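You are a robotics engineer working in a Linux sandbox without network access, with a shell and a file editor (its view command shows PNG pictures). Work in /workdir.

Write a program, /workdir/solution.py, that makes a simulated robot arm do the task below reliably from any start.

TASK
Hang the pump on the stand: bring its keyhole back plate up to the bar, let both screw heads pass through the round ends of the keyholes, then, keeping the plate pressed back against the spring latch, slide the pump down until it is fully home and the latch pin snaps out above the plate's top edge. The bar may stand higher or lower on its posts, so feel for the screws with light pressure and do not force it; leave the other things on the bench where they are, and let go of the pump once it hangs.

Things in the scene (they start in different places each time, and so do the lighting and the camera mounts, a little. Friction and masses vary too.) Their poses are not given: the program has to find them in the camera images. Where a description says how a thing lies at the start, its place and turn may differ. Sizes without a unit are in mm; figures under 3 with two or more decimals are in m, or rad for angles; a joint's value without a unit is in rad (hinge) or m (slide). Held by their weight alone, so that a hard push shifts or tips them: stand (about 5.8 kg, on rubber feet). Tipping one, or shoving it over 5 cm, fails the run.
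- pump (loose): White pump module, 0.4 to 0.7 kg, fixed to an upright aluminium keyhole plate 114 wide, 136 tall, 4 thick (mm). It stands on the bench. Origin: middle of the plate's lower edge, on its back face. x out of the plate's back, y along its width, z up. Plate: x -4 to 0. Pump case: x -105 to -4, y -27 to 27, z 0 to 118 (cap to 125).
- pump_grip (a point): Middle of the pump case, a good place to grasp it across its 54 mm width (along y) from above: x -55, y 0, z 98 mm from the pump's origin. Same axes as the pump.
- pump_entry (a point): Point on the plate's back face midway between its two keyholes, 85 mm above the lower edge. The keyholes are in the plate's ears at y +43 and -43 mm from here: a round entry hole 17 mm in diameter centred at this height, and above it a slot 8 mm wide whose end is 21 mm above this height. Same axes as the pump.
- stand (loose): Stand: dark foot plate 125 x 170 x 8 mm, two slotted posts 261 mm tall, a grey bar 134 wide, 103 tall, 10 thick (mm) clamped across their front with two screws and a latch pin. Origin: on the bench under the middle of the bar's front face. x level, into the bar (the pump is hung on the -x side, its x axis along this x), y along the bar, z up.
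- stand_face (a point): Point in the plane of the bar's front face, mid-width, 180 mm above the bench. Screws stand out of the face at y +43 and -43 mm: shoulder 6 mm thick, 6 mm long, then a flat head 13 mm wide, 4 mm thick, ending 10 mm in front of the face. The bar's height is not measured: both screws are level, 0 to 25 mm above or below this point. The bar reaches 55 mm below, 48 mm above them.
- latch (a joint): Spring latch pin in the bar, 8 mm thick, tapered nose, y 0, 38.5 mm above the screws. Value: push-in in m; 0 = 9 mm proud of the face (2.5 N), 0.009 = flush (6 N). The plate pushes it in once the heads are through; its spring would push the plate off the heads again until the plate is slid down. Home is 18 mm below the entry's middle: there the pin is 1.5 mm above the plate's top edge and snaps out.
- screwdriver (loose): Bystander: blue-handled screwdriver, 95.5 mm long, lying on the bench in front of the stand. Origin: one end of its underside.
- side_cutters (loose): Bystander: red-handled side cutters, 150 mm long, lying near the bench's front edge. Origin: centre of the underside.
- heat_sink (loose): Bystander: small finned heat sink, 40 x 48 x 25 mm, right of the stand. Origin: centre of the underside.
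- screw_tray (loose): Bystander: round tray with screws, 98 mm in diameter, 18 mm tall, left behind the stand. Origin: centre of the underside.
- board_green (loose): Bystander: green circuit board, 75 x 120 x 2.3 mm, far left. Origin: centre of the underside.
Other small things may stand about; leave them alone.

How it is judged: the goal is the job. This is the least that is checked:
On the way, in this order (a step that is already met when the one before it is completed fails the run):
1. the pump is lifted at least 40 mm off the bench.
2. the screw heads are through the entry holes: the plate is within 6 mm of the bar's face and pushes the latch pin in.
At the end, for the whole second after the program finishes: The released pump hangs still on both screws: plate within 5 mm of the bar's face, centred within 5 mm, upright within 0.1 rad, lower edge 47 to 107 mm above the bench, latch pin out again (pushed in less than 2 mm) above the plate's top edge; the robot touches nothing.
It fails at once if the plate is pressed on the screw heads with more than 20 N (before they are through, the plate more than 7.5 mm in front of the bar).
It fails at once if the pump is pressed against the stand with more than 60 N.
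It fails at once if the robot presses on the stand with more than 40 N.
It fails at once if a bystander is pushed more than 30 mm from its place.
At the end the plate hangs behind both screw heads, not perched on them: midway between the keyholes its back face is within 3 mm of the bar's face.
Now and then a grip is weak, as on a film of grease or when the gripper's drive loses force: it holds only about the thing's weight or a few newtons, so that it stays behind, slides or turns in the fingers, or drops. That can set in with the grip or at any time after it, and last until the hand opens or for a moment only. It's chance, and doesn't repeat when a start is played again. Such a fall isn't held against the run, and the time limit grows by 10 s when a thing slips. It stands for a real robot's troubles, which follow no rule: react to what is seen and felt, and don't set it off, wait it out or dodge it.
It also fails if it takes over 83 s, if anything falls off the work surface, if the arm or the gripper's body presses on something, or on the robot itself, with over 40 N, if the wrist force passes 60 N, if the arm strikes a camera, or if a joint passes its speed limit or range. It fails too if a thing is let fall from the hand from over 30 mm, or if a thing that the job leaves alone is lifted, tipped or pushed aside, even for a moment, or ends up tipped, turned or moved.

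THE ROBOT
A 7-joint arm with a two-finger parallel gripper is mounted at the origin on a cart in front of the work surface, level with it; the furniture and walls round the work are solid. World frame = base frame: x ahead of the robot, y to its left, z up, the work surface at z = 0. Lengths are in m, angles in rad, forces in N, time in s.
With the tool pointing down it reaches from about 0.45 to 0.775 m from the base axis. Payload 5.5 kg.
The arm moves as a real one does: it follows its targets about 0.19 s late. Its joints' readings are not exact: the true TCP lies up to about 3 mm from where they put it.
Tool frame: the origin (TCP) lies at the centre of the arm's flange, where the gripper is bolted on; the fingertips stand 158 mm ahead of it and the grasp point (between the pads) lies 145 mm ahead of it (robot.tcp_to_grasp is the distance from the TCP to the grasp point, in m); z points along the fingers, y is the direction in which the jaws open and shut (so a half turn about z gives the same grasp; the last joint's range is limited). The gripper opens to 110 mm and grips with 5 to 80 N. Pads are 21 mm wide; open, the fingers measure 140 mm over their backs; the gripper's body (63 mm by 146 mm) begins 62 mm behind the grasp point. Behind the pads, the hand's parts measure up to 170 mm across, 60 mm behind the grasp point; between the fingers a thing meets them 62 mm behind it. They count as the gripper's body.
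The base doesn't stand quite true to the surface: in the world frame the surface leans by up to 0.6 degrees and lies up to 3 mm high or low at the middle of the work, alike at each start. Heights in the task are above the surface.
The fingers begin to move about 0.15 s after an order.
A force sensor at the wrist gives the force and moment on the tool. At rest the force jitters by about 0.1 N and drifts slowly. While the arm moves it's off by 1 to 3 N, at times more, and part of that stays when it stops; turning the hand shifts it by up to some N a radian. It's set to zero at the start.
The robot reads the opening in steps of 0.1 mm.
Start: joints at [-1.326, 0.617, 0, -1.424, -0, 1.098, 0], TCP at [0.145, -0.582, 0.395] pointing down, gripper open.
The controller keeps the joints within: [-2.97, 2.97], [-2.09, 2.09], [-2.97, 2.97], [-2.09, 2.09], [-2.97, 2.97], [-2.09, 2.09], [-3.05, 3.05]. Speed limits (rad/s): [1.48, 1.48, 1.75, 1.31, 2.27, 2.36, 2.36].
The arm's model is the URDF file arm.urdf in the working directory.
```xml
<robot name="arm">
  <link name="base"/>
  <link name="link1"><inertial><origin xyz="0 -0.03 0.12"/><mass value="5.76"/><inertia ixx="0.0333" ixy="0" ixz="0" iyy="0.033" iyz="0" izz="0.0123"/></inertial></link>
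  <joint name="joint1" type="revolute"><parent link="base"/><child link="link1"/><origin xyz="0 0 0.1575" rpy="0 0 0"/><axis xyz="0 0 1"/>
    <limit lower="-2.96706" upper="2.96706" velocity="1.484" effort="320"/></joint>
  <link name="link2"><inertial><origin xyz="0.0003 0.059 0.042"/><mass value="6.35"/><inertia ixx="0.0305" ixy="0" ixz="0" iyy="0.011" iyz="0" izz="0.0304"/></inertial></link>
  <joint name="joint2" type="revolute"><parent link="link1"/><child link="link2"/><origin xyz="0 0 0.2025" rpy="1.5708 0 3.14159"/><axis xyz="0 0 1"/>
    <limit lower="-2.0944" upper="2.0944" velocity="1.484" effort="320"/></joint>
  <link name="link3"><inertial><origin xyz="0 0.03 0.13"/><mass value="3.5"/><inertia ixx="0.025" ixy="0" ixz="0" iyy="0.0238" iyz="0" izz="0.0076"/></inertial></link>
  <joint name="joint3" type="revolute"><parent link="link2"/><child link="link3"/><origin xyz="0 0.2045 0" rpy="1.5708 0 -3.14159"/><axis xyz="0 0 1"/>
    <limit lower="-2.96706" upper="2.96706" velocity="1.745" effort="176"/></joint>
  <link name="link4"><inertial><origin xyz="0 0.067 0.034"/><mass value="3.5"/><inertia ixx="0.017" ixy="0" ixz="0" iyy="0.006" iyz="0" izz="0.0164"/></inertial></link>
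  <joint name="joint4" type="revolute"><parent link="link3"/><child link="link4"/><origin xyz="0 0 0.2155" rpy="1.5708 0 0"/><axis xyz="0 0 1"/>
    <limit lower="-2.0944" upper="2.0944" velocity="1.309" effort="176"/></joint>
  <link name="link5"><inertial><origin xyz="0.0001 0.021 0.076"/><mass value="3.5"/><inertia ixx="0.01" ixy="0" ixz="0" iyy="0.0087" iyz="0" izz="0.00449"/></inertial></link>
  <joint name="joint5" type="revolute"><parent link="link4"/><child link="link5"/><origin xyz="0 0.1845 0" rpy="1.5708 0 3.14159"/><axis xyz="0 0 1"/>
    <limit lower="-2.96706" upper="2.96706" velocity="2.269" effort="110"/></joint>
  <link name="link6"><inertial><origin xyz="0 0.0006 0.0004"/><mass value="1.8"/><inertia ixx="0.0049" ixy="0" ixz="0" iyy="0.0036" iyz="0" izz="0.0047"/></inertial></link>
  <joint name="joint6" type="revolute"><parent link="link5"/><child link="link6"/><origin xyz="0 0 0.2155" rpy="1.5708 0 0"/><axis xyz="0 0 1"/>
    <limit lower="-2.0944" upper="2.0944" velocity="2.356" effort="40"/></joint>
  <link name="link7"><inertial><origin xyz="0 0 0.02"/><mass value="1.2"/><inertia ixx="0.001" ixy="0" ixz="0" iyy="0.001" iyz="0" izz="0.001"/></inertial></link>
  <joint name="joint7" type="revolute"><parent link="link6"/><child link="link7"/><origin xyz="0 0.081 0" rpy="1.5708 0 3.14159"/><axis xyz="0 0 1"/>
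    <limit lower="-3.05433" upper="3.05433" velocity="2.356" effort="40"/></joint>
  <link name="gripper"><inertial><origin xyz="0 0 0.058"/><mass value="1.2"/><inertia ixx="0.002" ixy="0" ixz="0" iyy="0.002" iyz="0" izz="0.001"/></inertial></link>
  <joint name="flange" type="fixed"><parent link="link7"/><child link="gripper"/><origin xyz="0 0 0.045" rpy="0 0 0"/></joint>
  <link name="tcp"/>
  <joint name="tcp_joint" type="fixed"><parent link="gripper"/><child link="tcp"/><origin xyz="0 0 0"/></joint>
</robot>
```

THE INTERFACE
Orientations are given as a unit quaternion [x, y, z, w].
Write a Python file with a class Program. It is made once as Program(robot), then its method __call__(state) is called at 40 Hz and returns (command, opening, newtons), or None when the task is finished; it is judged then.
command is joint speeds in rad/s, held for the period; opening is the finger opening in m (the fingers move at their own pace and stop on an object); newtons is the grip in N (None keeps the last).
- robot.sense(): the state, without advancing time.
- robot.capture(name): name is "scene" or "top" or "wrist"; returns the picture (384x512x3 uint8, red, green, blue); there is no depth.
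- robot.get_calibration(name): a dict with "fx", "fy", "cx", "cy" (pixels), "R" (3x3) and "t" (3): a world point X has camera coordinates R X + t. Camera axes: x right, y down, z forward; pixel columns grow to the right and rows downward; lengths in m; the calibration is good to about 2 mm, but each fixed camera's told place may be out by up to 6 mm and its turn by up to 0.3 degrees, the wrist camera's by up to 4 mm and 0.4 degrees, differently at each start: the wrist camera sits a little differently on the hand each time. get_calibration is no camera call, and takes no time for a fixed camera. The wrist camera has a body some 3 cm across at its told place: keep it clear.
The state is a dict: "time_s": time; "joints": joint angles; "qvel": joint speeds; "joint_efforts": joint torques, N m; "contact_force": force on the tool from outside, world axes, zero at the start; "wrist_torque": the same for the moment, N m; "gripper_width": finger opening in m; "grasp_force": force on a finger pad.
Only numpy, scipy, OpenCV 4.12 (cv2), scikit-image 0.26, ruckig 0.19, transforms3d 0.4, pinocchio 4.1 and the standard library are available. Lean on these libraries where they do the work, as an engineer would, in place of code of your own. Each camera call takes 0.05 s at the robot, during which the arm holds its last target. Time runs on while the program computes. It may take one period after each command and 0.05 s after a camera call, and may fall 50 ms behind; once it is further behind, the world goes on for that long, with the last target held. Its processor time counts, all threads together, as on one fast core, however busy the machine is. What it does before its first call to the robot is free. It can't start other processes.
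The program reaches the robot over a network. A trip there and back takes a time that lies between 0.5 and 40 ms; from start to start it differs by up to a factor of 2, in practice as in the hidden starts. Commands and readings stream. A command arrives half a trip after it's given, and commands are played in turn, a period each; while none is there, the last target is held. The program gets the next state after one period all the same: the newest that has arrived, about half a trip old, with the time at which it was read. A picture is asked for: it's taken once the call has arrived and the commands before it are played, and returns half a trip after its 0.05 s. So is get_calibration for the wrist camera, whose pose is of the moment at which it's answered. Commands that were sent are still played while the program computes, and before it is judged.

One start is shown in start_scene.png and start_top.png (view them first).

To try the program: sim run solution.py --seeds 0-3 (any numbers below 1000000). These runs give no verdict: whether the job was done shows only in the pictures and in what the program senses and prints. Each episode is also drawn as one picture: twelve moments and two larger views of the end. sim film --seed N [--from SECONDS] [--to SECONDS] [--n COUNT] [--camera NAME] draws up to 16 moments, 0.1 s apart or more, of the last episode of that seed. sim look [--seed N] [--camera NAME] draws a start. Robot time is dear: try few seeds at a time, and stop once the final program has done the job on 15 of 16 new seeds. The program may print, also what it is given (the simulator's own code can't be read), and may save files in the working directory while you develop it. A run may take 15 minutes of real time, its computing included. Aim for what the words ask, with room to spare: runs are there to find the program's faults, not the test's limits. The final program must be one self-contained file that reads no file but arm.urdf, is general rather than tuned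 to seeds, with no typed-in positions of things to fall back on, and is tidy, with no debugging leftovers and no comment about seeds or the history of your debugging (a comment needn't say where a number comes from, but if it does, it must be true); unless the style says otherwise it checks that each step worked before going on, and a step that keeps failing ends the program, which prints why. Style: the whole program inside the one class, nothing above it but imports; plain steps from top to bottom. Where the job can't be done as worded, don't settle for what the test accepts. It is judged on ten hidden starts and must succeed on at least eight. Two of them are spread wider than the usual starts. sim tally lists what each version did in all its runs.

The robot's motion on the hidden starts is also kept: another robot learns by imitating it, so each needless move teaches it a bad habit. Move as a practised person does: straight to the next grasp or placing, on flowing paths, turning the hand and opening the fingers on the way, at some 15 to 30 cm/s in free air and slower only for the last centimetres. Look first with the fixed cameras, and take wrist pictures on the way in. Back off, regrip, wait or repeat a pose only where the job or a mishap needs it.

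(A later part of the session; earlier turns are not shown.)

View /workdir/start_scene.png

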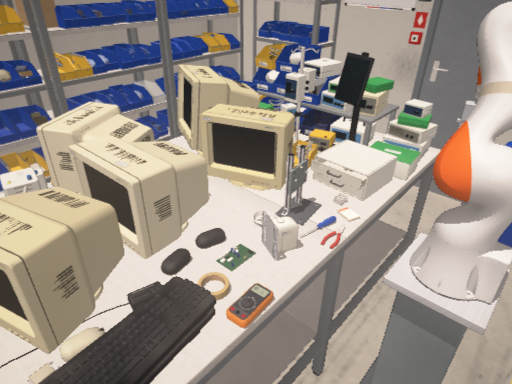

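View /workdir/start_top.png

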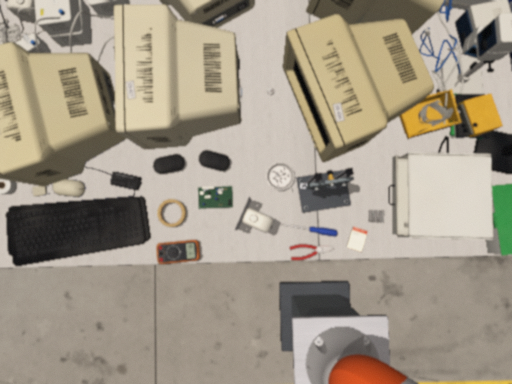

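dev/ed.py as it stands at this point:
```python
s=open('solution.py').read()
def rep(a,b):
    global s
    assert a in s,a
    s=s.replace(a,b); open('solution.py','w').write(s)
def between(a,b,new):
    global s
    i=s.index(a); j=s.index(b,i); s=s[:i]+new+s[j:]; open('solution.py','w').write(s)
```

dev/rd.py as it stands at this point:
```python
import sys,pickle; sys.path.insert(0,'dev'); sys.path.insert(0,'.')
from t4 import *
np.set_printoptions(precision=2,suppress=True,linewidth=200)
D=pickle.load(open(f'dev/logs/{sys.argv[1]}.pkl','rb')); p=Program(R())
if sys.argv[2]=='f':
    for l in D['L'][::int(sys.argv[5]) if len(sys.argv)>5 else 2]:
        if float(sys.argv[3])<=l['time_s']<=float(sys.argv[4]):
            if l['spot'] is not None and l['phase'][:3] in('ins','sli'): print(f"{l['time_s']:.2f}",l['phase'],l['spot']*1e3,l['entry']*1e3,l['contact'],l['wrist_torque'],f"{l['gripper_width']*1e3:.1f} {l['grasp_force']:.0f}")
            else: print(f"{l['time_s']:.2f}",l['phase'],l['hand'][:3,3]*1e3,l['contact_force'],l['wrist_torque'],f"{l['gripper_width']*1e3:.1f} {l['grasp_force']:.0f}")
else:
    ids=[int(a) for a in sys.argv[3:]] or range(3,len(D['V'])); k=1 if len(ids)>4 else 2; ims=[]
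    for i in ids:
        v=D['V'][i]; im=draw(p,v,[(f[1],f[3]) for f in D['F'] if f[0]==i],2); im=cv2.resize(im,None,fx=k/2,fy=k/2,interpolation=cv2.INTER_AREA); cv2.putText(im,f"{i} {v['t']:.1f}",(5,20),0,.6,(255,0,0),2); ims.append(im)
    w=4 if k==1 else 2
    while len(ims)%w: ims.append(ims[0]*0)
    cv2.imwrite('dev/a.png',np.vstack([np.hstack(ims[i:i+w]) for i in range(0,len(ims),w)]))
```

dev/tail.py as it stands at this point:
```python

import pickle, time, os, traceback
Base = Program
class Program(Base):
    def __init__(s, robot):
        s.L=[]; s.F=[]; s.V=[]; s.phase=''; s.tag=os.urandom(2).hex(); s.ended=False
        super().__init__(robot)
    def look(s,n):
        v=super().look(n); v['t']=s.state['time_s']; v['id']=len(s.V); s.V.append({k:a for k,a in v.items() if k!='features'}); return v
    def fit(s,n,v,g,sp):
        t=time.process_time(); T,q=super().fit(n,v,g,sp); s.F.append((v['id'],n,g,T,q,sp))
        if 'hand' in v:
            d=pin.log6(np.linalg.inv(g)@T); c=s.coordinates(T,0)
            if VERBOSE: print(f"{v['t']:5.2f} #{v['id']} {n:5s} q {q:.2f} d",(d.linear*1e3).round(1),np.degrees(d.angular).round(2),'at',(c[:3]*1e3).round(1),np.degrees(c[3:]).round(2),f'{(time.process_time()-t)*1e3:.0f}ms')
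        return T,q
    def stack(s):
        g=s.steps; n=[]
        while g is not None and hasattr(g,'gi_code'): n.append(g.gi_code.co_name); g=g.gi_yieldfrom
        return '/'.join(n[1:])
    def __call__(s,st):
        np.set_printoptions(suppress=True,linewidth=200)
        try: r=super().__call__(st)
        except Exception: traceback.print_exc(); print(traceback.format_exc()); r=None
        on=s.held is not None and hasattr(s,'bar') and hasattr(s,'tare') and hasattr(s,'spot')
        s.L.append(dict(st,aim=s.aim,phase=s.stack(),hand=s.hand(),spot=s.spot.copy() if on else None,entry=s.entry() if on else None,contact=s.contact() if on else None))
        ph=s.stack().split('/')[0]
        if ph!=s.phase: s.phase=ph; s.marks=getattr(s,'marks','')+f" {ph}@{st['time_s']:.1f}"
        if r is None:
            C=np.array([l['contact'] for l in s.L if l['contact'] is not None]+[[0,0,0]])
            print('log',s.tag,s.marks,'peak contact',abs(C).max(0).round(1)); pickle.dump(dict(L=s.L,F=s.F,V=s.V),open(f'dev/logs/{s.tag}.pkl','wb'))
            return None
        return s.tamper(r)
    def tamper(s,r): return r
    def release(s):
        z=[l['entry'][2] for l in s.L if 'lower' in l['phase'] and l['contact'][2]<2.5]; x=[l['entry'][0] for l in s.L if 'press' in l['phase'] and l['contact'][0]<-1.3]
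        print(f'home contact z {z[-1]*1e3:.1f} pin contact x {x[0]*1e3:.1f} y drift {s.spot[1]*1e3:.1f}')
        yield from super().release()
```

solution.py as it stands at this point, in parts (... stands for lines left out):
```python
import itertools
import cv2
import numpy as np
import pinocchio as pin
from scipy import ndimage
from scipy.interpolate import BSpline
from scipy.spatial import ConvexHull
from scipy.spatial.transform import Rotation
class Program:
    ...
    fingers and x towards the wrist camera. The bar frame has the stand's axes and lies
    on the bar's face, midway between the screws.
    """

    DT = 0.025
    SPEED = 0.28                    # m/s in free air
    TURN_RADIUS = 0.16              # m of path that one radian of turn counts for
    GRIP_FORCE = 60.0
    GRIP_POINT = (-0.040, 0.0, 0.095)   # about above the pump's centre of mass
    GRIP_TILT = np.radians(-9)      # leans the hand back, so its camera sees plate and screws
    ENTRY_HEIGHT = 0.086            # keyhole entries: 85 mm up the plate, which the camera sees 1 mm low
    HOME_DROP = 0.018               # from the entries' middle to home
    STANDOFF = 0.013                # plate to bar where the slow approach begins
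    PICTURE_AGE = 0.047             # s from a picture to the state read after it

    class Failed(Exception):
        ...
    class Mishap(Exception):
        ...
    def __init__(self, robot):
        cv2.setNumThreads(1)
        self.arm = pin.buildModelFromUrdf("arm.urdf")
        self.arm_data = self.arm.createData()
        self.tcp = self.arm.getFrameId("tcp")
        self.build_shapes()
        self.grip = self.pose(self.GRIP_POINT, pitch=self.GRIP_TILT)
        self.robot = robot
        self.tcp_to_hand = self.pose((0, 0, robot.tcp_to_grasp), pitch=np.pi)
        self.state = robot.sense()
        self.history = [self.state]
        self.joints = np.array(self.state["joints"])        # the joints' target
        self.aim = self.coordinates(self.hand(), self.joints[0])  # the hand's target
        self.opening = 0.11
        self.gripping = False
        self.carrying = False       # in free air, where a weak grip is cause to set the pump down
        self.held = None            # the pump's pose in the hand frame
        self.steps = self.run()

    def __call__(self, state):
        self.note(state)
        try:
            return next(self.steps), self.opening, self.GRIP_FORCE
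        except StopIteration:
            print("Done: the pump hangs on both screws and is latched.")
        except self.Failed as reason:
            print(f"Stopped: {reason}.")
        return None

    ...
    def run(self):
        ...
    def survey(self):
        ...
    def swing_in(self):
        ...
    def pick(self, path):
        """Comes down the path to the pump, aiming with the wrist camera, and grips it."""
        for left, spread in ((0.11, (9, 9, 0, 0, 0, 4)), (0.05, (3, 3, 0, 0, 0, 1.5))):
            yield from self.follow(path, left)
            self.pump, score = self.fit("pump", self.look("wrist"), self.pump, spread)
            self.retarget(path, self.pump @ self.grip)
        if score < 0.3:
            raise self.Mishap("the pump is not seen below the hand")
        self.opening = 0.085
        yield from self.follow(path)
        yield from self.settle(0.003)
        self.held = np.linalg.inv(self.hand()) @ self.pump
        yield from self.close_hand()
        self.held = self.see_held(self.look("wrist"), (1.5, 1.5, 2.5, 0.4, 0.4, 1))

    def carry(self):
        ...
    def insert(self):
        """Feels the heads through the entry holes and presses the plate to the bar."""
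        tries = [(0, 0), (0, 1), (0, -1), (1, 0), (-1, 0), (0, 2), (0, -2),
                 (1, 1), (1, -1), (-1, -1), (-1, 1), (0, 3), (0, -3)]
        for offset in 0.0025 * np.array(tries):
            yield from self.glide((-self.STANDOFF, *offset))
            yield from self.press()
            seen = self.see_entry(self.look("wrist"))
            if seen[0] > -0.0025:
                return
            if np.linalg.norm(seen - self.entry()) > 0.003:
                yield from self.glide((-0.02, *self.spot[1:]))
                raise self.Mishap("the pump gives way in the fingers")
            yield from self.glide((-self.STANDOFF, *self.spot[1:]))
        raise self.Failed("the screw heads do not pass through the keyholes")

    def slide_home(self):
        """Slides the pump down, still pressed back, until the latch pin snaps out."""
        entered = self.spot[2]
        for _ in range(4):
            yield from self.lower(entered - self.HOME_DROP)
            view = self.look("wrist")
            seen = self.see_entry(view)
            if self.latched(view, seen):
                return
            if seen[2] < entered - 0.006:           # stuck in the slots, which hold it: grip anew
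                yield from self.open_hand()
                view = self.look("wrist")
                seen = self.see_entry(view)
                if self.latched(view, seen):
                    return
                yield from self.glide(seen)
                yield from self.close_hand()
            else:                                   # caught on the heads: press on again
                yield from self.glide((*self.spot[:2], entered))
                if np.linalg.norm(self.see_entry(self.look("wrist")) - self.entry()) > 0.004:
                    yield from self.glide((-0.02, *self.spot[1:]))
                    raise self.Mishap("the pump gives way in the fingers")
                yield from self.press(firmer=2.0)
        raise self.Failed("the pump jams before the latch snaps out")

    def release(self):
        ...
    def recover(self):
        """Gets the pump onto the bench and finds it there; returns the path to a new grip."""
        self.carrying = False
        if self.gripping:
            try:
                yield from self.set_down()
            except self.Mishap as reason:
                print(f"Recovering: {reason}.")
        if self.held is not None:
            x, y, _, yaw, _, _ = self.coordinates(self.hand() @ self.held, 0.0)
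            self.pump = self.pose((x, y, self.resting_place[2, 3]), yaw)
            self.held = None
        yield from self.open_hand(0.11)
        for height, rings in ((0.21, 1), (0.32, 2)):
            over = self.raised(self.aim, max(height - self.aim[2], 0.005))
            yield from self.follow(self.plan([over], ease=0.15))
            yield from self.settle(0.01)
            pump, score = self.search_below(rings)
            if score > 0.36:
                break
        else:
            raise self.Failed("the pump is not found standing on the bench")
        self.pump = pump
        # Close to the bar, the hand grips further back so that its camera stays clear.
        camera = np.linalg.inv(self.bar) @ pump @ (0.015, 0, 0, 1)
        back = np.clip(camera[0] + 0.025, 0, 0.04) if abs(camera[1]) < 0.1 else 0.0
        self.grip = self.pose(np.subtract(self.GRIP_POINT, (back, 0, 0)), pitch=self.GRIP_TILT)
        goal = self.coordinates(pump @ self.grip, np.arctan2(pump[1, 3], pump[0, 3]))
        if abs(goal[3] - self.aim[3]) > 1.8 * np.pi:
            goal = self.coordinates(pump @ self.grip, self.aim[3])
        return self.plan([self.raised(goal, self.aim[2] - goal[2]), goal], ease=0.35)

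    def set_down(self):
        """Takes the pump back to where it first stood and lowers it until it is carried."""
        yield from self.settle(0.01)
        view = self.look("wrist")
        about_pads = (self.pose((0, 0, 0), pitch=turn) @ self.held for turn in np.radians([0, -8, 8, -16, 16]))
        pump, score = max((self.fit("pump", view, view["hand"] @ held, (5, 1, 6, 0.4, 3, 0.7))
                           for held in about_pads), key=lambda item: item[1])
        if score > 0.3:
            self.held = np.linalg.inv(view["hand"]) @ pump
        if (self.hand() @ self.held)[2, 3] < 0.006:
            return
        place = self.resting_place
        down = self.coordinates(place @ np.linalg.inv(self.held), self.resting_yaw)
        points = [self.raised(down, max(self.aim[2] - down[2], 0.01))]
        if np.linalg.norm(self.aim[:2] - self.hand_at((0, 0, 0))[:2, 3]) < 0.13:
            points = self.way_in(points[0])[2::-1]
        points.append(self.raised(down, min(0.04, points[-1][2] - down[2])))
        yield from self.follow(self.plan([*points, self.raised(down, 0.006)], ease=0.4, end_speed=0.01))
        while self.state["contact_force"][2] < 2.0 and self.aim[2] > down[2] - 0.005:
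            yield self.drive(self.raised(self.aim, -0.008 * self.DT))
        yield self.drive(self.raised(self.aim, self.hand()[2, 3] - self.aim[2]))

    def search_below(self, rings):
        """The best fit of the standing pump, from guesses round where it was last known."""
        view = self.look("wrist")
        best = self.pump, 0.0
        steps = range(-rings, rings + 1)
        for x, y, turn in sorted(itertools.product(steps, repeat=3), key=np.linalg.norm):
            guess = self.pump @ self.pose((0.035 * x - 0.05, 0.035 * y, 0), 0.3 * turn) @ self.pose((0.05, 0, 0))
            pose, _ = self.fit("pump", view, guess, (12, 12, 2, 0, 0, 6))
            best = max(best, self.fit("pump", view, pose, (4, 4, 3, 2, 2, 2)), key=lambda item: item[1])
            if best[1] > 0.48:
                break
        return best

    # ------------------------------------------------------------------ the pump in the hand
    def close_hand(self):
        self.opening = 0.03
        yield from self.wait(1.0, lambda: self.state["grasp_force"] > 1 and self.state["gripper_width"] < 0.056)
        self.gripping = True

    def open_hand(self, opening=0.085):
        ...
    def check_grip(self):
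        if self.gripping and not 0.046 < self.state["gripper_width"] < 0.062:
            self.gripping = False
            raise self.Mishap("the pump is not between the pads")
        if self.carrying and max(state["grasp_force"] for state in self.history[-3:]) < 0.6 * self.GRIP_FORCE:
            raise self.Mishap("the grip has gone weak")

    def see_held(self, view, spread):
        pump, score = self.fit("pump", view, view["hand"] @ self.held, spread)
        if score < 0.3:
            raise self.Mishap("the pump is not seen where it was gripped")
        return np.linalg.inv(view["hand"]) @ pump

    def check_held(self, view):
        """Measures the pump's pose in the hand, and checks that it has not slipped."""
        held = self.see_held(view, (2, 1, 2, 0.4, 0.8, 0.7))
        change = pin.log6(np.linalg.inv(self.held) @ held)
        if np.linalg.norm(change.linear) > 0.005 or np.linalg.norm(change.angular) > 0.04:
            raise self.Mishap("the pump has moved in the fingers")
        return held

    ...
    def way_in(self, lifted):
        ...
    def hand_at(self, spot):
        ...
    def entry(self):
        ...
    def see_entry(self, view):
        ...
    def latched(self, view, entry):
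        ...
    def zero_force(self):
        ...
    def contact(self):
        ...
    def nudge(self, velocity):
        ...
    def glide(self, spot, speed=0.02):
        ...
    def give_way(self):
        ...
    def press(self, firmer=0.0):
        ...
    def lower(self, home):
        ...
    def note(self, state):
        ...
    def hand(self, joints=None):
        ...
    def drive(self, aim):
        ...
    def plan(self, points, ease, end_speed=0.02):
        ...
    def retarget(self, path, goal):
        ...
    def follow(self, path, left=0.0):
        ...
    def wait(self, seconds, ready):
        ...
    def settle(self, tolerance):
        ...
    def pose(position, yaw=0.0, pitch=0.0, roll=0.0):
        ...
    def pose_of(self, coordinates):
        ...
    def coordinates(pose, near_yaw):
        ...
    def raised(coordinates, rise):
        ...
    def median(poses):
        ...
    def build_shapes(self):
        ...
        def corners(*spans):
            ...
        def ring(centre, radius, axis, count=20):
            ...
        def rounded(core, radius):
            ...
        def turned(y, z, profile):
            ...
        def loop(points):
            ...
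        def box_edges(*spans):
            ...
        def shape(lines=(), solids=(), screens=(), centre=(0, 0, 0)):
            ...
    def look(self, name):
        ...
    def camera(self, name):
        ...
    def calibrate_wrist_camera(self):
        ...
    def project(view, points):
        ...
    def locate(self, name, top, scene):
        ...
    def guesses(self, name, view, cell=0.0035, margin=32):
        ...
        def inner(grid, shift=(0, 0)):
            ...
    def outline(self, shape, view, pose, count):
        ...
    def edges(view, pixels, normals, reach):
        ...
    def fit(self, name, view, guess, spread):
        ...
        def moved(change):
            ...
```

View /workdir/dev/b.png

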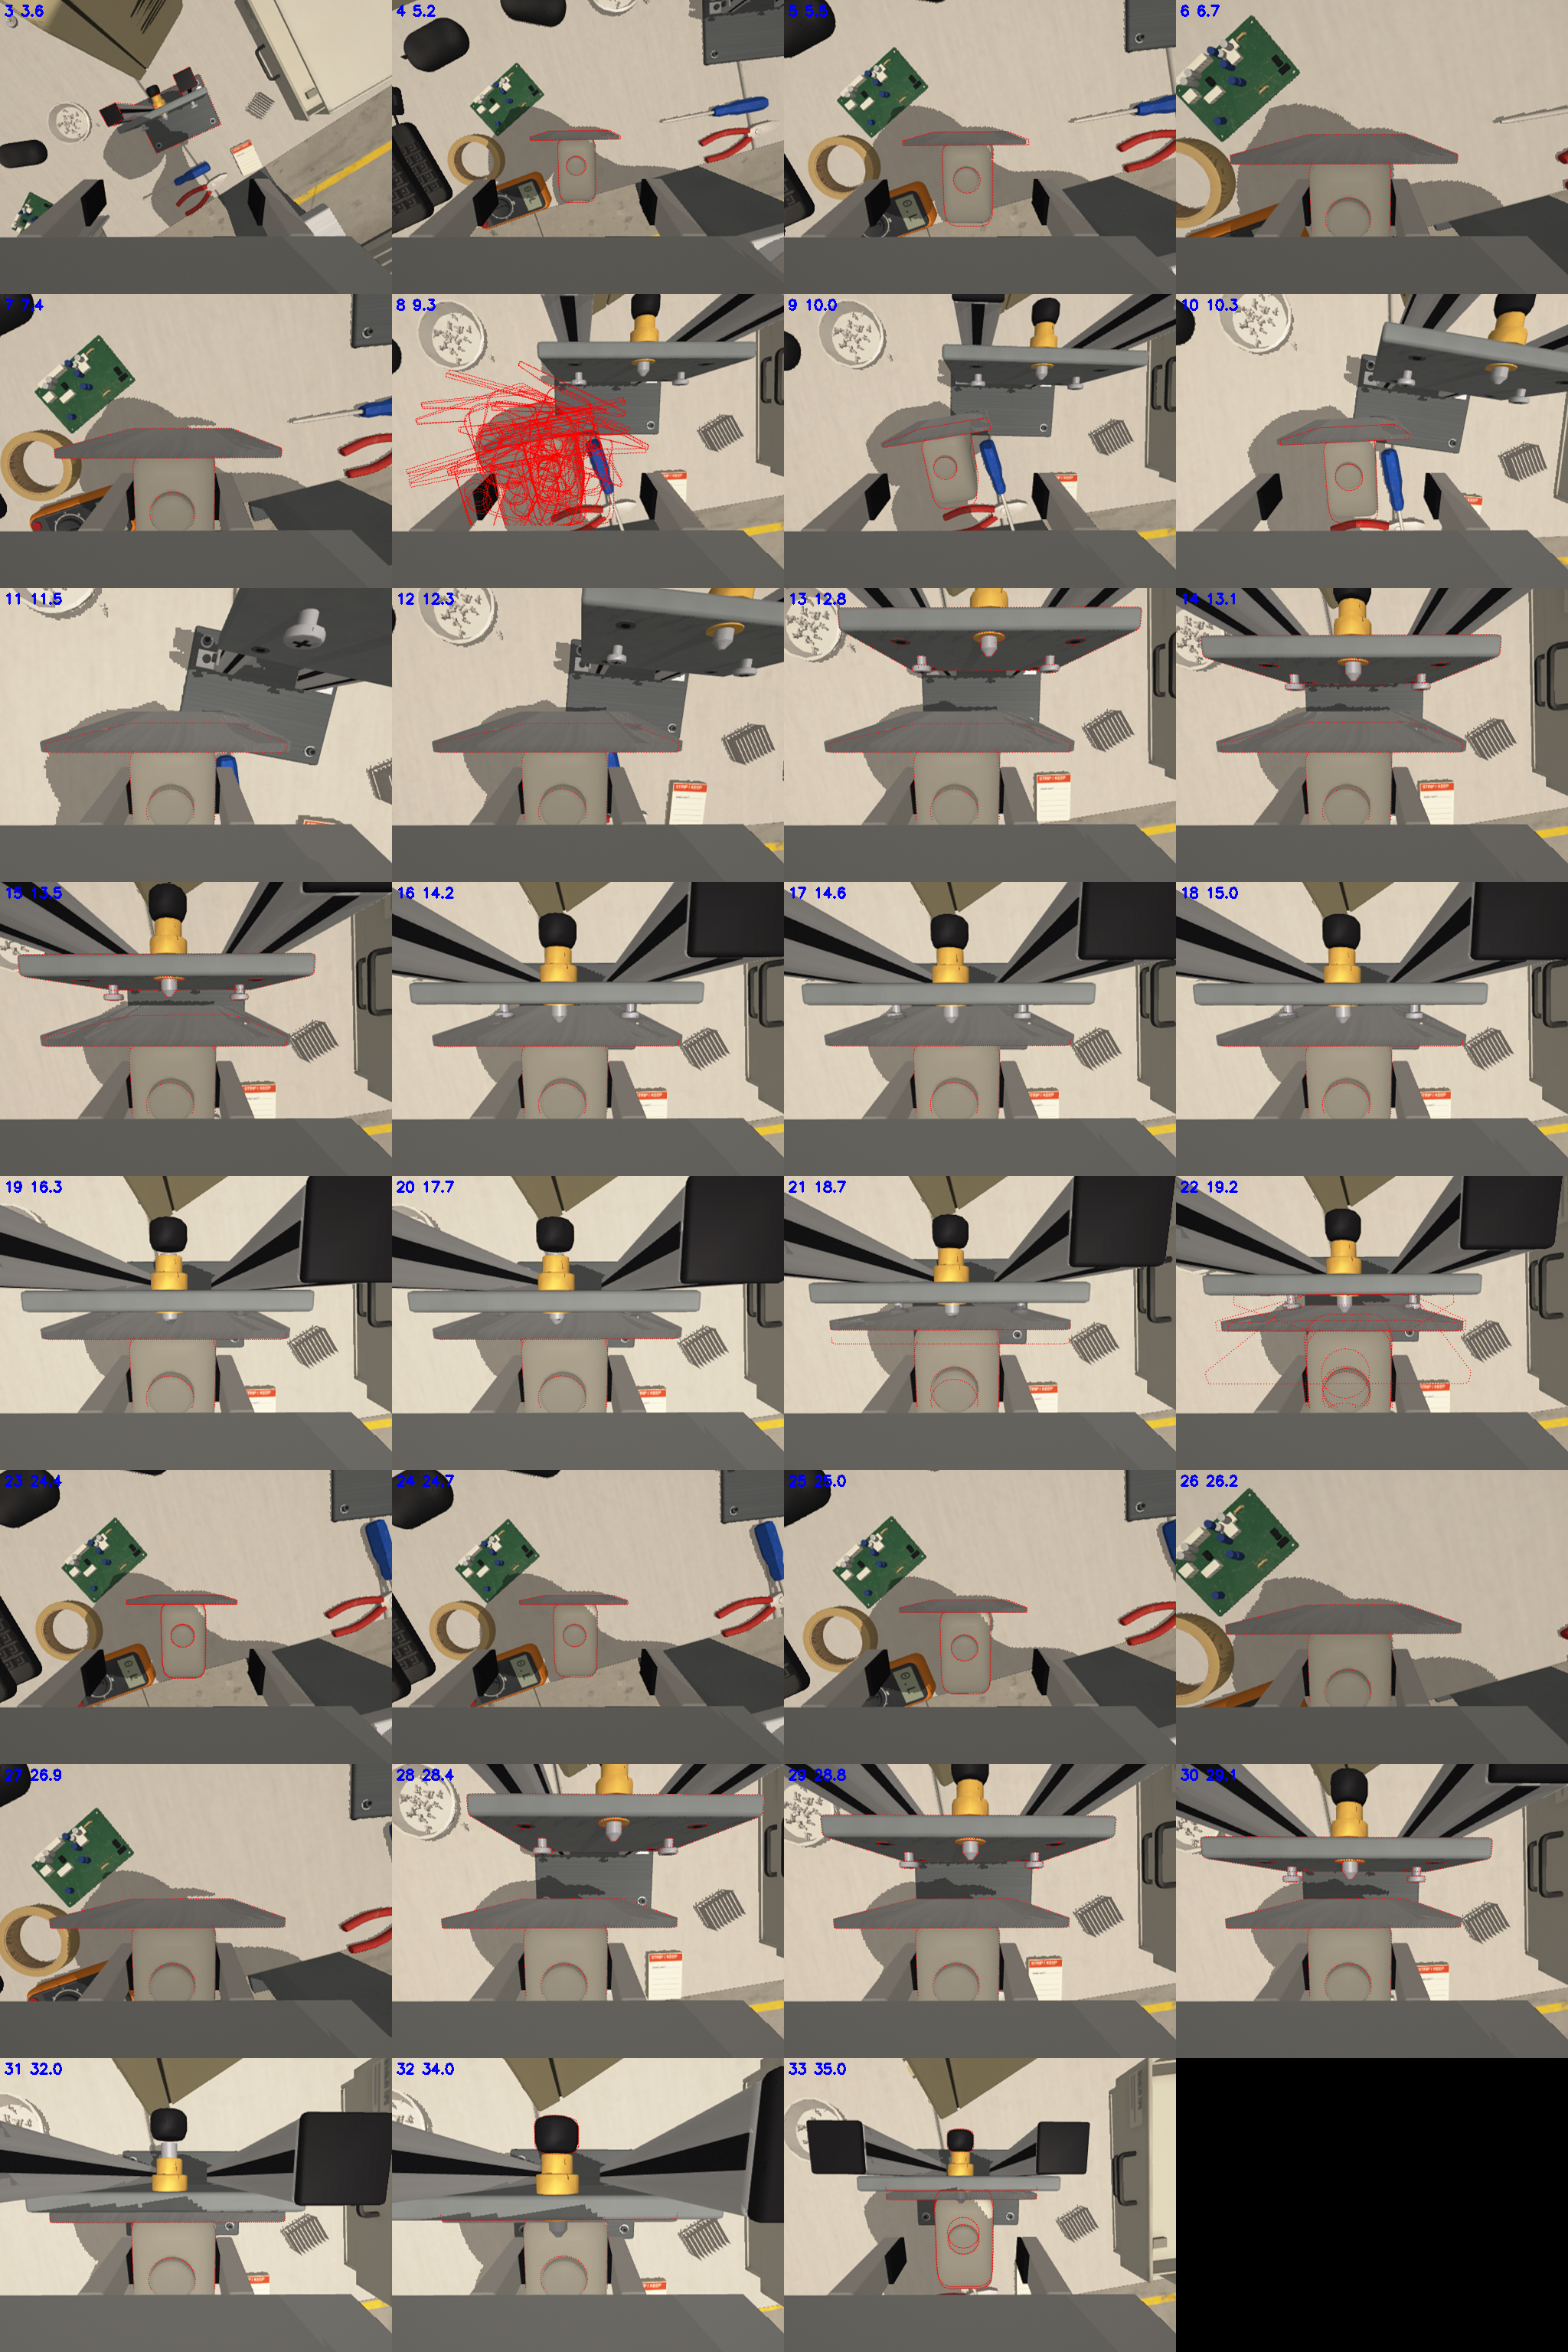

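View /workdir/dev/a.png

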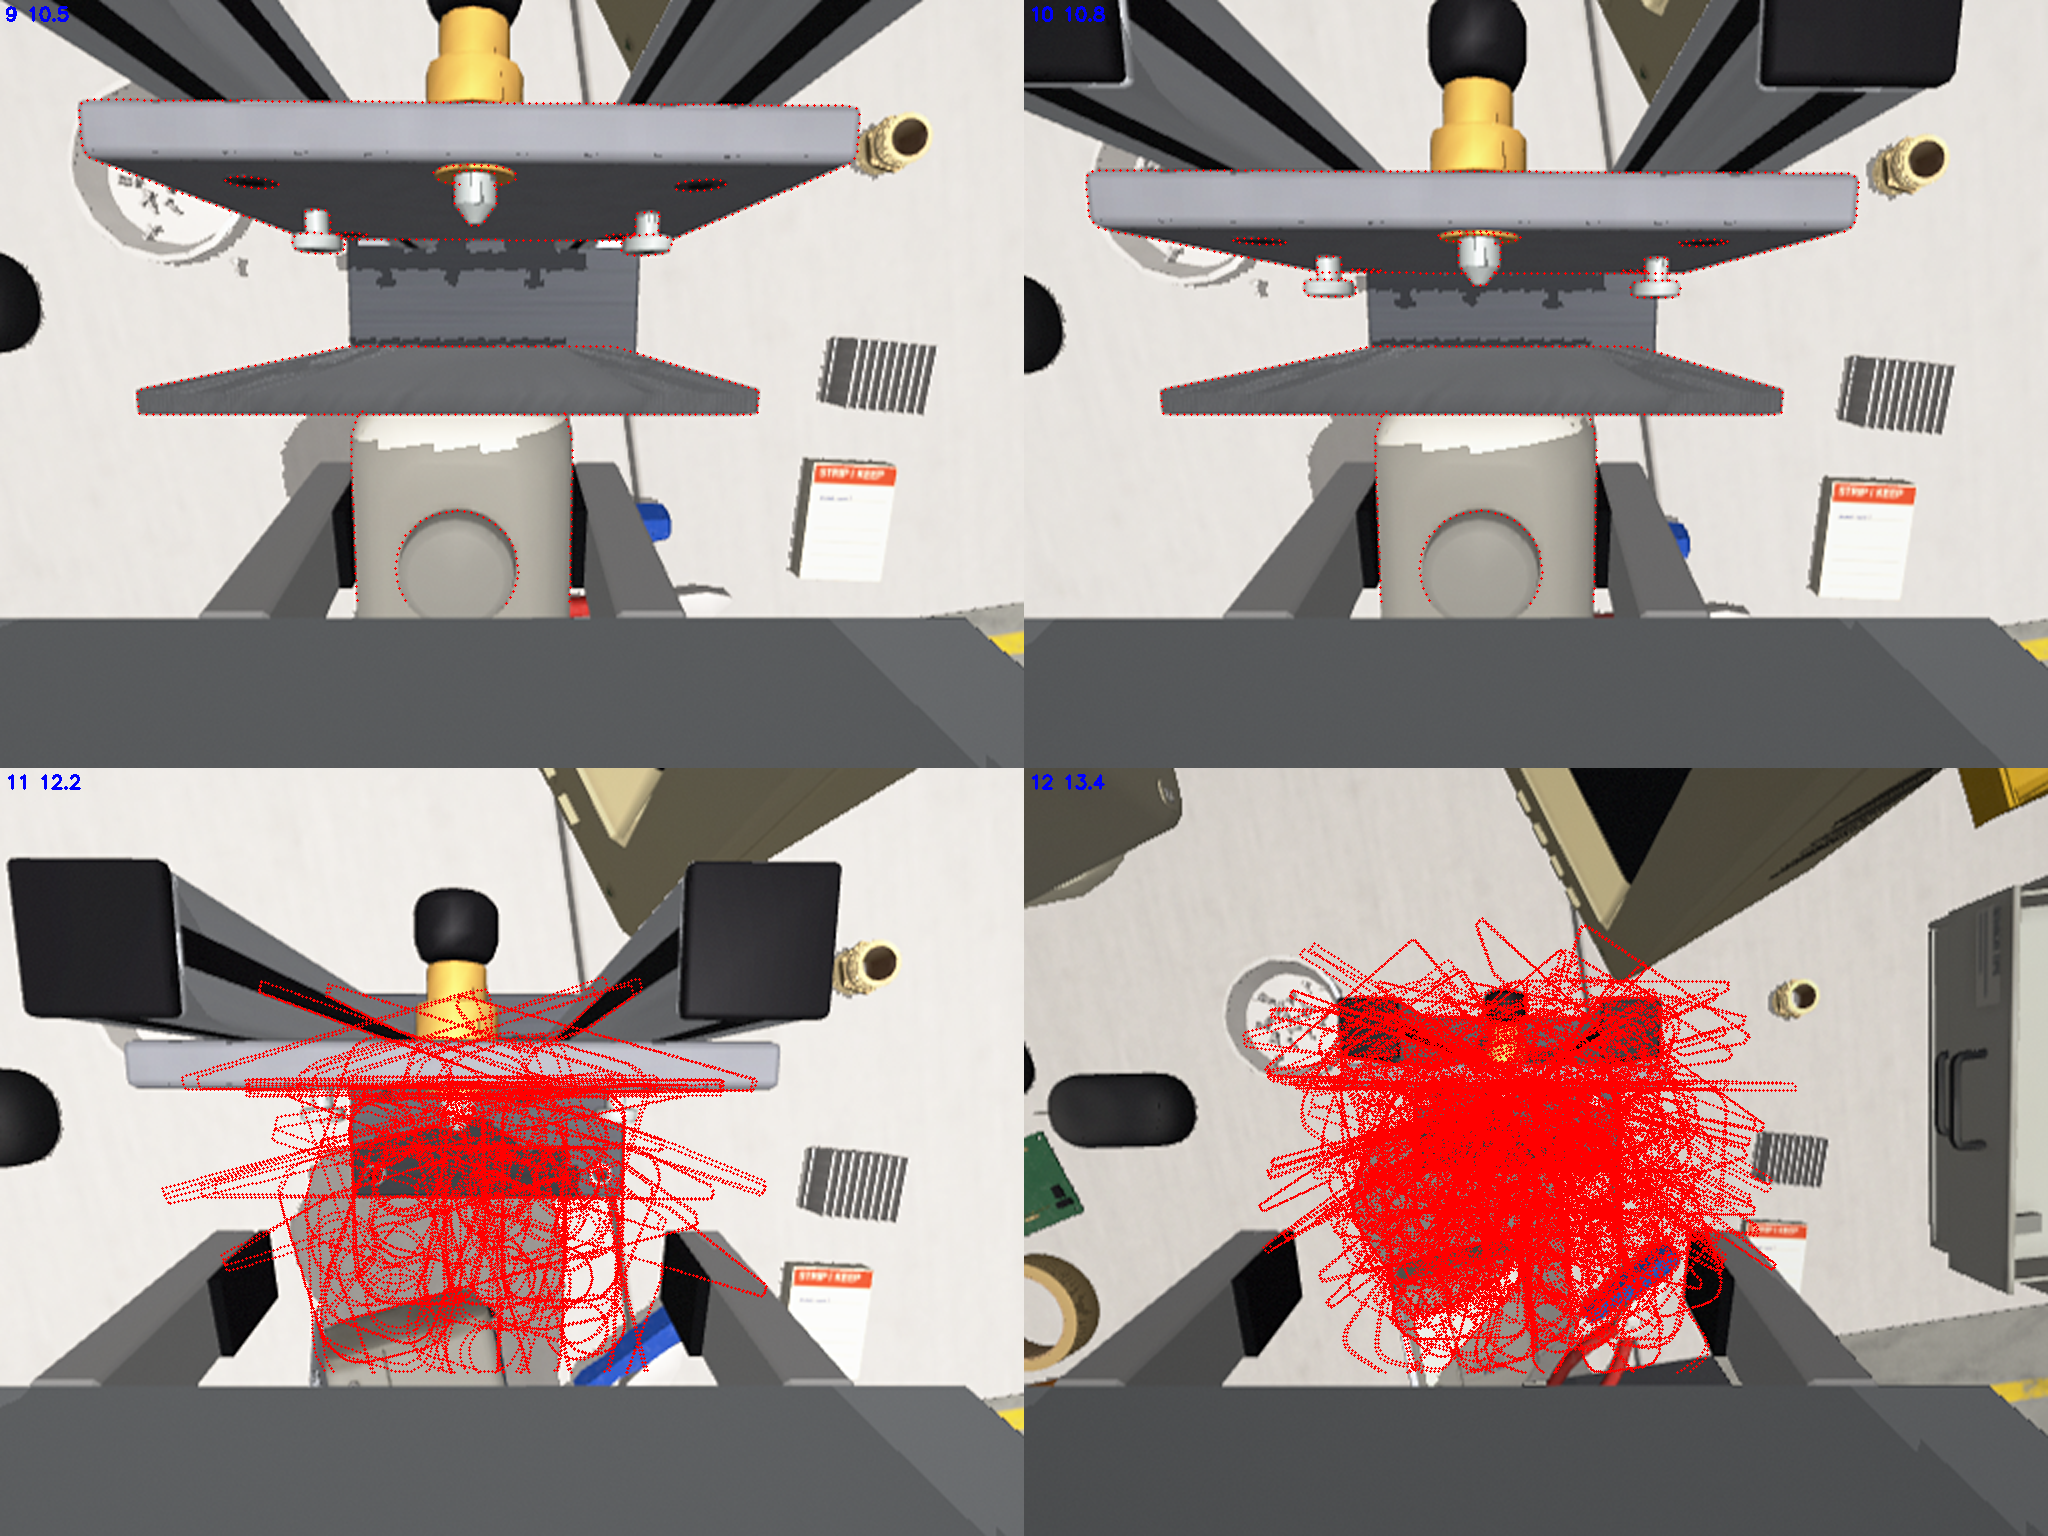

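```bash
cd /workdir; python - <<'E'
import sys; sys.path.insert(0,'dev')
from ed import *
rep("GRIP_POINT = (-0.040, 0.0, 0.095)","GRIP_POINT = (-0.040, 0.0, 0.098)")
rep("((0.11, (9, 9, 0, 0, 0, 4)), (0.05, (3, 3, 0, 0, 0, 1.5)))","((0.11, (9, 9, 1, 0, 0, 4)), (0.05, (3, 3, 1, 0, 0, 1.5)))")
rep('''        self.held = self.see_held(self.look("wrist"), (1.5, 1.5, 2.5, 0.4, 0.4, 1))
''','''        self.held = self.see_held(self.look("wrist"))
''')
between("    def see_held(","        change = pin.log6",'''    def see_pump(self, view, guess):
        """Fits the pump near the guess; after a poor fit it also tries the pump leaning or lower."""
        best = self.fit("pump", view, guess, (2, 1.5, 2.5, 0.4, 0.7, 0.8))
        if best[1] < 0.58:
            top = self.pose((0, 0, 0.13))
            for lean in np.radians([0, -5, 5, -10, 10, -16, 16]):
                leaning = guess @ top @ self.pose((0, 0, 0), pitch=lean) @ np.linalg.inv(top)
                pose, _ = self.fit("pump", view, leaning, (5, 2, 5, 1.5, 2, 1))
                pose, score = self.fit("pump", view, pose, (1.5, 1, 2, 1, 1, 0.5))
                if score > best[1] + 0.04:
                    best = pose, score
        return best

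    def see_held(self, view):
        pump, score = self.see_pump(view, view["hand"] @ self.held)
        if score < 0.35:
            raise self.Mishap("the pump is not seen where it was gripped")
        return np.linalg.inv(view["hand"]) @ pump

    def check_held(self, view):
        """Measures the pump's pose in the hand, and checks that it has not slipped."""
        held = self.see_held(view)
''')
between("        about_pads = (","        if score > 0.3:",'''        about_pads = (self.pose((0, 0, 0), pitch=turn) @ self.held for turn in np.radians([0, -12, 12]))
        pump, score = max((self.see_pump(view, view["hand"] @ held) for held in about_pads),
                          key=lambda item: item[1])
''')
rep("""                break
        return best
""","""                break
        return self.see_pump(view, best[0])
""")
rep("            if np.linalg.norm(seen - self.entry()) > 0.003:\n                yield from self.glide((-0.02, *self.spot[1:]))\n                raise self.Mishap(\"the pump gives way in the fingers\")\n",
"            if seen[0] < -0.012 or np.linalg.norm(seen - self.entry()) > 0.003:\n                raise self.Mishap(\"the plate does not follow the hand\")\n")
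rep("""                    yield from self.glide((-0.02, *self.spot[1:]))
                    raise self.Mishap("the pump gives way in the fingers")""","""                    raise self.Mishap("the plate does not follow the hand")""")
rep("""        yield from self.settle(0.01)
        view = self.look("wrist")
        about""","""        if self.spot is not None:
            yield from self.glide((-0.022, *self.spot[1:]), 0.03)
        yield from self.settle(0.01)
        view = self.look("wrist")
        about""")
rep("        self.steps = self.run()","        self.spot = None            # the entry point's target in the bar frame, while at the bar\n        self.steps = self.run()")
rep("            self.held = None\n        yield from self.open_hand(0.11)","        self.held = self.spot = None\n        yield from self.open_hand(0.11)")
rep("self.opening, self.GRIP_FORCE\n","self.opening, self.grip_force\n")
rep("        self.opening = 0.11\n","        self.opening, self.grip_force = 0.11, self.GRIP_FORCE\n")
rep("            try:\n                yield from self.set_down()","            self.grip_force = self.FULL_FORCE\n            try:\n                yield from self.set_down()")
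rep("        self.opening = 0.03\n","        self.opening, self.grip_force = 0.03, self.GRIP_FORCE\n")
rep("    GRIP_FORCE = 60.0\n","    GRIP_FORCE = 60.0\n    FULL_FORCE = 80.0               # for a pump that has begun to slip\n")
E
sed -i "s/hasattr(s,'spot')/s.spot is not None/" dev/tail.py
cat > dev/t8.py <<'E'
import sys; sys.argv=['','4013','f','0','-1']
from rd import *
mix=np.float32([[1/3,1/3,1/3],[1.5,0,-1.5],[-.75,1.5,-.75]])/140
for i in (8,9,10,11,12,15):
    v=D['V'][i]; v['features']=cv2.transform(v['picture'].astype(np.float32),mix); g=max([f for f in D['F'] if f[0]==i and f[1]=='pump'],key=lambda f:f[4])[3]
    t=time.process_time(); T,q=p.see_pump(v,g); c=p.coordinates(T,0); print(i,c[:3]*1e3,np.degrees(c[3:]),round(q,2),time.process_time()-t)
import glob
Q=[]
for f in glob.glob('dev/logs/*.pkl'):
    E=pickle.load(open(f,'rb')); Q.append([round(float(a[4]),2) for a in E['F'] if a[1]=='pump' and a[0]>5][:5])
print(Q)
E
OMP_NUM_THREADS=1 python dev/t8.py; . dev/t.sh; t 13 weak 1 "s.phase=='insert'"; t 14 drop 1 "abs(s.entry()[1])<.25"
```

```text
8 [552.61 117.1    7.92] [ 0.69 -7.34 -1.86] 0.57 0.17402596999999997
9 [552.87 118.22   6.98] [ 1.09 -7.49 -1.53] 0.58 0.16681921200000005
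10 [552.76 114.8    7.26] [ 1.05 -7.52 -2.84] 0.56 0.17754251599999993
11 [552.53 116.44   8.66] [ 0.95 -7.48 -1.67] 0.59 0.17963870400000004
12 [544.79 105.1   73.42] [-5.2  -6.49 -0.55] 0.65 0.19261995599999993
15 [561.55  32.95  78.88] [-10.67  -5.55   1.26] 0.67 0.236155927
[[0.73, 0.65, 0.68, 0.69, 0.65], [0.71, 0.7, 0.72, 0.72, 0.73], [0.57, 0.58, 0.64, 0.65, 0.64], [0.7, 0.73, 0.72, 0.73, 0.73], [0.75, 0.72, 0.71, 0.71, 0.72], [0.69, 0.7, 0.3, 0.38, 0.13], [0.76, 0.75, 0.65, 0.66, 0.54], [0.76, 0.75, 0.7, 0.71, 0.73], [0.77, 0.73, 0.69, 0.72, 0.7], [0.7, 0.71, 0.67, 0.67, 0.66], [0.74, 0.74, 0.69, 0.68, 0.64], [0.75, 0.75, 0.69, 0.68, 0.69], [0.74, 0.7, 0.71, 0.72, 0.71]]
seed 13: ran (28.73 s, 0.53 s of it while the program computed)
  peaks (forces smoothed over 0.04 s; joint_speed as a share of its limit): {'wrist_N': 15.17, 'joint_speed': 0.36}
  printed:
    tamper at 9.775
    Recovering: the plate does not follow the hand.
    home contact z -18.3 pin contact x -8.9 y drift 0.0
    Done: the pump hangs on both screws and is latched.
    log 14bb  swing_in@0.0 pick@3.9 carry@6.6 insert@9.8 recover@11.3 pick@17.0 carry@18.9 insert@22.1 slide_home@24.2 release@26.3 @27.4 peak contact [ 9.7  2.9 11.9]
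seed 13 drawn, picture: /workdir/pics/film_17_13.png
1 run
seed 14: ran (13.32 s, 1.65 s of it while the program computed)
  peaks (forces smoothed over 0.04 s; joint_speed as a share of its limit): {'wrist_N': 7.15, 'joint_speed': 0.45}
  printed:
    tamper at 8.4833
    Recovering: the pump is not between the pads.
    Stopped: the pump is not found standing on the bench.
    log 3e14  swing_in@0.0 pick@3.6 carry@6.8 recover@8.8 @10.9 peak contact [0 0 0]
seed 14 drawn, picture: /workdir/pics/film_18_14.png
1 run
```

```bash
cd /workdir; python dev/rd.py 14bb f 10.2 17.2 6;  sim film --seed 14 --from 8.3 --to 9.5 --n 12 --camera wrist; python - <<'E'
import pickle,cv2,numpy as np
a=pickle.load(open('dev/logs/3e14.pkl','rb'))['V']; b=pickle.load(open('dev/logs/8715.pkl','rb'))['V']
cv2.imwrite('dev/a.png',cv2.resize(np.hstack([a[-2]['picture'],a[-1]['picture'],b[-1]['picture']])[:,:,::-1],None,fx=1.3,fy=1.3))
E
```

View /workdir/dev/a.png

```text
10.32 insert/press [-8.4  0.   0. ] [-10.47  -0.12  -0.24] [-0.49 -0.29 -0.11] [ 0.06  0.36 -0.  ] 53.5 5
10.47 insert/press [-7.2  0.   0. ] [-9.29 -0.14 -0.26] [-0.99 -0.1   0.01] [ 0.08  0.48 -0.01] 53.5 5
10.62 insert/press [-6.  0.  0.] [-8.2  -0.11 -0.31] [-1.78 -0.26 -0.33] [0.08 0.67 0.  ] 53.5 5
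10.78 insert/press [-4.8  0.   0. ] [-7.04 -0.1  -0.35] [-2.71  0.31 -1.94] [0.2  0.84 0.01] 53.5 5
10.93 insert/press [-3.6  0.   0. ] [-5.94 -0.11 -0.41] [-3.43  0.41 -1.26] [0.23 0.93 0.01] 53.5 5
11.07 insert/press [-2.4  0.   0. ] [-4.78 -0.11 -0.46] [-3.99  0.72 -1.79] [0.27 1.02 0.02] 53.5 5
11.22 insert/press [-1.2  0.   0. ] [-3.69 -0.1  -0.48] [-5.95 -0.06  0.7 ] [0.18 1.47 0.07] 53.5 5
11.45 recover/set_down/glide [564.68 171.17 191.89] [-6.15  0.72 -5.44] [ 0.19  1.62 -0.01] 53.5 5
11.60 recover/set_down/glide [563.39 171.31 191.9 ] [-2.03  0.44 -7.11] [0.22 0.82 0.03] 53.5 5
11.75 recover/set_down/glide [560.03 171.78 191.98] [ 0.02  0.   -5.55] [0.08 0.41 0.  ] 53.5 5
11.90 recover/set_down/glide [555.91 172.31 192.01] [ 0.73 -0.21 -5.32] [ 0.05  0.31 -0.01] 53.5 5
12.05 recover/set_down/follow [549.08 173.21 192.  ] [ 0.24 -0.71 -5.35] [ 0.07  0.38 -0.  ] 53.5 5
12.60 recover/set_down/follow [545.11 174.   191.95] [ 0.55 -0.37 -5.31] [ 0.02  0.32 -0.01] 53.5 5
12.75 recover/set_down/follow [542.23 179.52 191.91] [ 0.42 -0.79 -5.64] [-0.09  0.29 -0.03] 53.5 5
12.90 recover/set_down/follow [535.23 197.21 191.86] [ 0.84 -1.92 -5.52] [-0.14  0.28 -0.03] 53.5 5
13.05 recover/set_down/follow [527.66 229.01 191.82] [-0.45 -2.31 -4.29] [-0.04  0.27 -0.01] 53.5 5
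13.20 recover/set_down/follow [523.79 268.22 191.88] [ 0.05 -1.38 -4.54] [ 0.02  0.21 -0.01] 53.5 5
13.35 recover/set_down/follow [520.7  309.42 191.9 ] [-0.11  0.35 -4.61] [ 0.05  0.11 -0.  ] 53.5 5
13.50 recover/set_down/follow [510.08 349.27 191.76] [-0.13  0.74 -4.66] [ 0.13  0.05 -0.  ] 53.5 5
13.65 recover/set_down/follow [492.29 379.5  183.72] [-1.22  2.   -5.38] [0.3  0.31 0.01] 53.5 5
13.80 recover/set_down/follow [483.65 391.09 163.84] [-0.52  0.35 -5.02] [0.13 0.23 0.  ] 53.5 5
13.95 recover/set_down/follow [481.45 393.82 145.05] [ 0.14 -0.   -5.99] [ 0.05  0.18 -0.  ] 53.5 5
14.10 recover/set_down/follow [480.91 394.36 130.94] [-0.31 -0.33 -5.51] [ 0.05  0.17 -0.  ] 53.5 5
14.25 recover/set_down/follow [480.76 394.53 121.09] [ 0.5  -0.24 -6.16] [ 0.03  0.17 -0.01] 53.5 5
14.40 recover/set_down/follow [480.71 394.55 114.35] [ 0.45 -0.02 -5.14] [ 0.04  0.16 -0.  ] 53.5 5
14.55 recover/set_down/follow [480.71 394.53 109.75] [ 0.77  0.18 -5.7 ] [ 0.03  0.17 -0.01] 53.5 5
14.70 recover/set_down [480.7  394.54 106.62] [ 0.38 -0.18 -5.49] [ 0.04  0.16 -0.  ] 53.5 5
14.85 recover/set_down [480.71 394.54 104.59] [ 0.22 -0.31 -5.23] [ 0.04  0.15 -0.01] 53.5 5
15.00 recover/set_down [480.72 394.54 103.16] [ 0.54  0.   -5.19] [ 0.04  0.16 -0.  ] 53.5 5
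15.15 recover/set_down [480.72 394.54 101.89] [ 0.17 -0.21 -5.07] [ 0.04  0.17 -0.  ] 53.5 5
15.30 recover/set_down [480.71 394.54 100.69] [ 0.42  0.09 -4.82] [0.03 0.16 0.01] 53.5 5
15.45 recover/set_down [480.71 394.51  99.47] [ 0.2  -0.11 -5.05] [0.04 0.16 0.  ] 53.5 5
15.60 recover/set_down [480.72 394.51  98.28] [ 0.15 -0.16 -5.11] [ 0.03  0.16 -0.01] 53.5 5
15.75 recover/set_down [480.7  394.57  97.1 ] [ 0.47 -0.1  -5.25] [ 0.04  0.16 -0.  ] 53.5 5
15.90 recover/open_hand/wait [480.84 394.55  96.06] [-0.05 -2.62  5.95] [-0.47  0.1  -0.03] 53.5 5
16.05 recover/open_hand/wait [480.95 394.61  96.02] [-0.95 -1.8   6.72] [-0.65  0.19 -0.06] 53.0 80
16.20 recover/follow [480.86 394.67  96.08] [ 0.26 -0.11 -0.2 ] [ 0.02  0.12 -0.  ] 88.6 0
16.35 recover/follow [480.78 394.61  97.48] [ 0.22 -0.18 -1.55] [ 0.02  0.12 -0.  ] 109.1 0
16.50 recover/follow [480.75 394.6  107.77] [ 0.13  0.54 -1.44] [0.03 0.13 0.01] 109.9 0
16.65 recover/follow [480.93 394.72 132.02] [ 0.02  0.31 -0.91] [0.02 0.12 0.  ] 110.0 0
16.80 recover/follow [481.3  394.98 166.76] [1.9  0.29 0.95] [0.03 0.11 0.01] 110.0 0
16.95 recover/follow [481.25 394.94 192.62] [ 1.31 -1.11  1.95] [ 0.02  0.11 -0.01] 110.0 0
picture: /workdir/pics/part_0_14.png
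```

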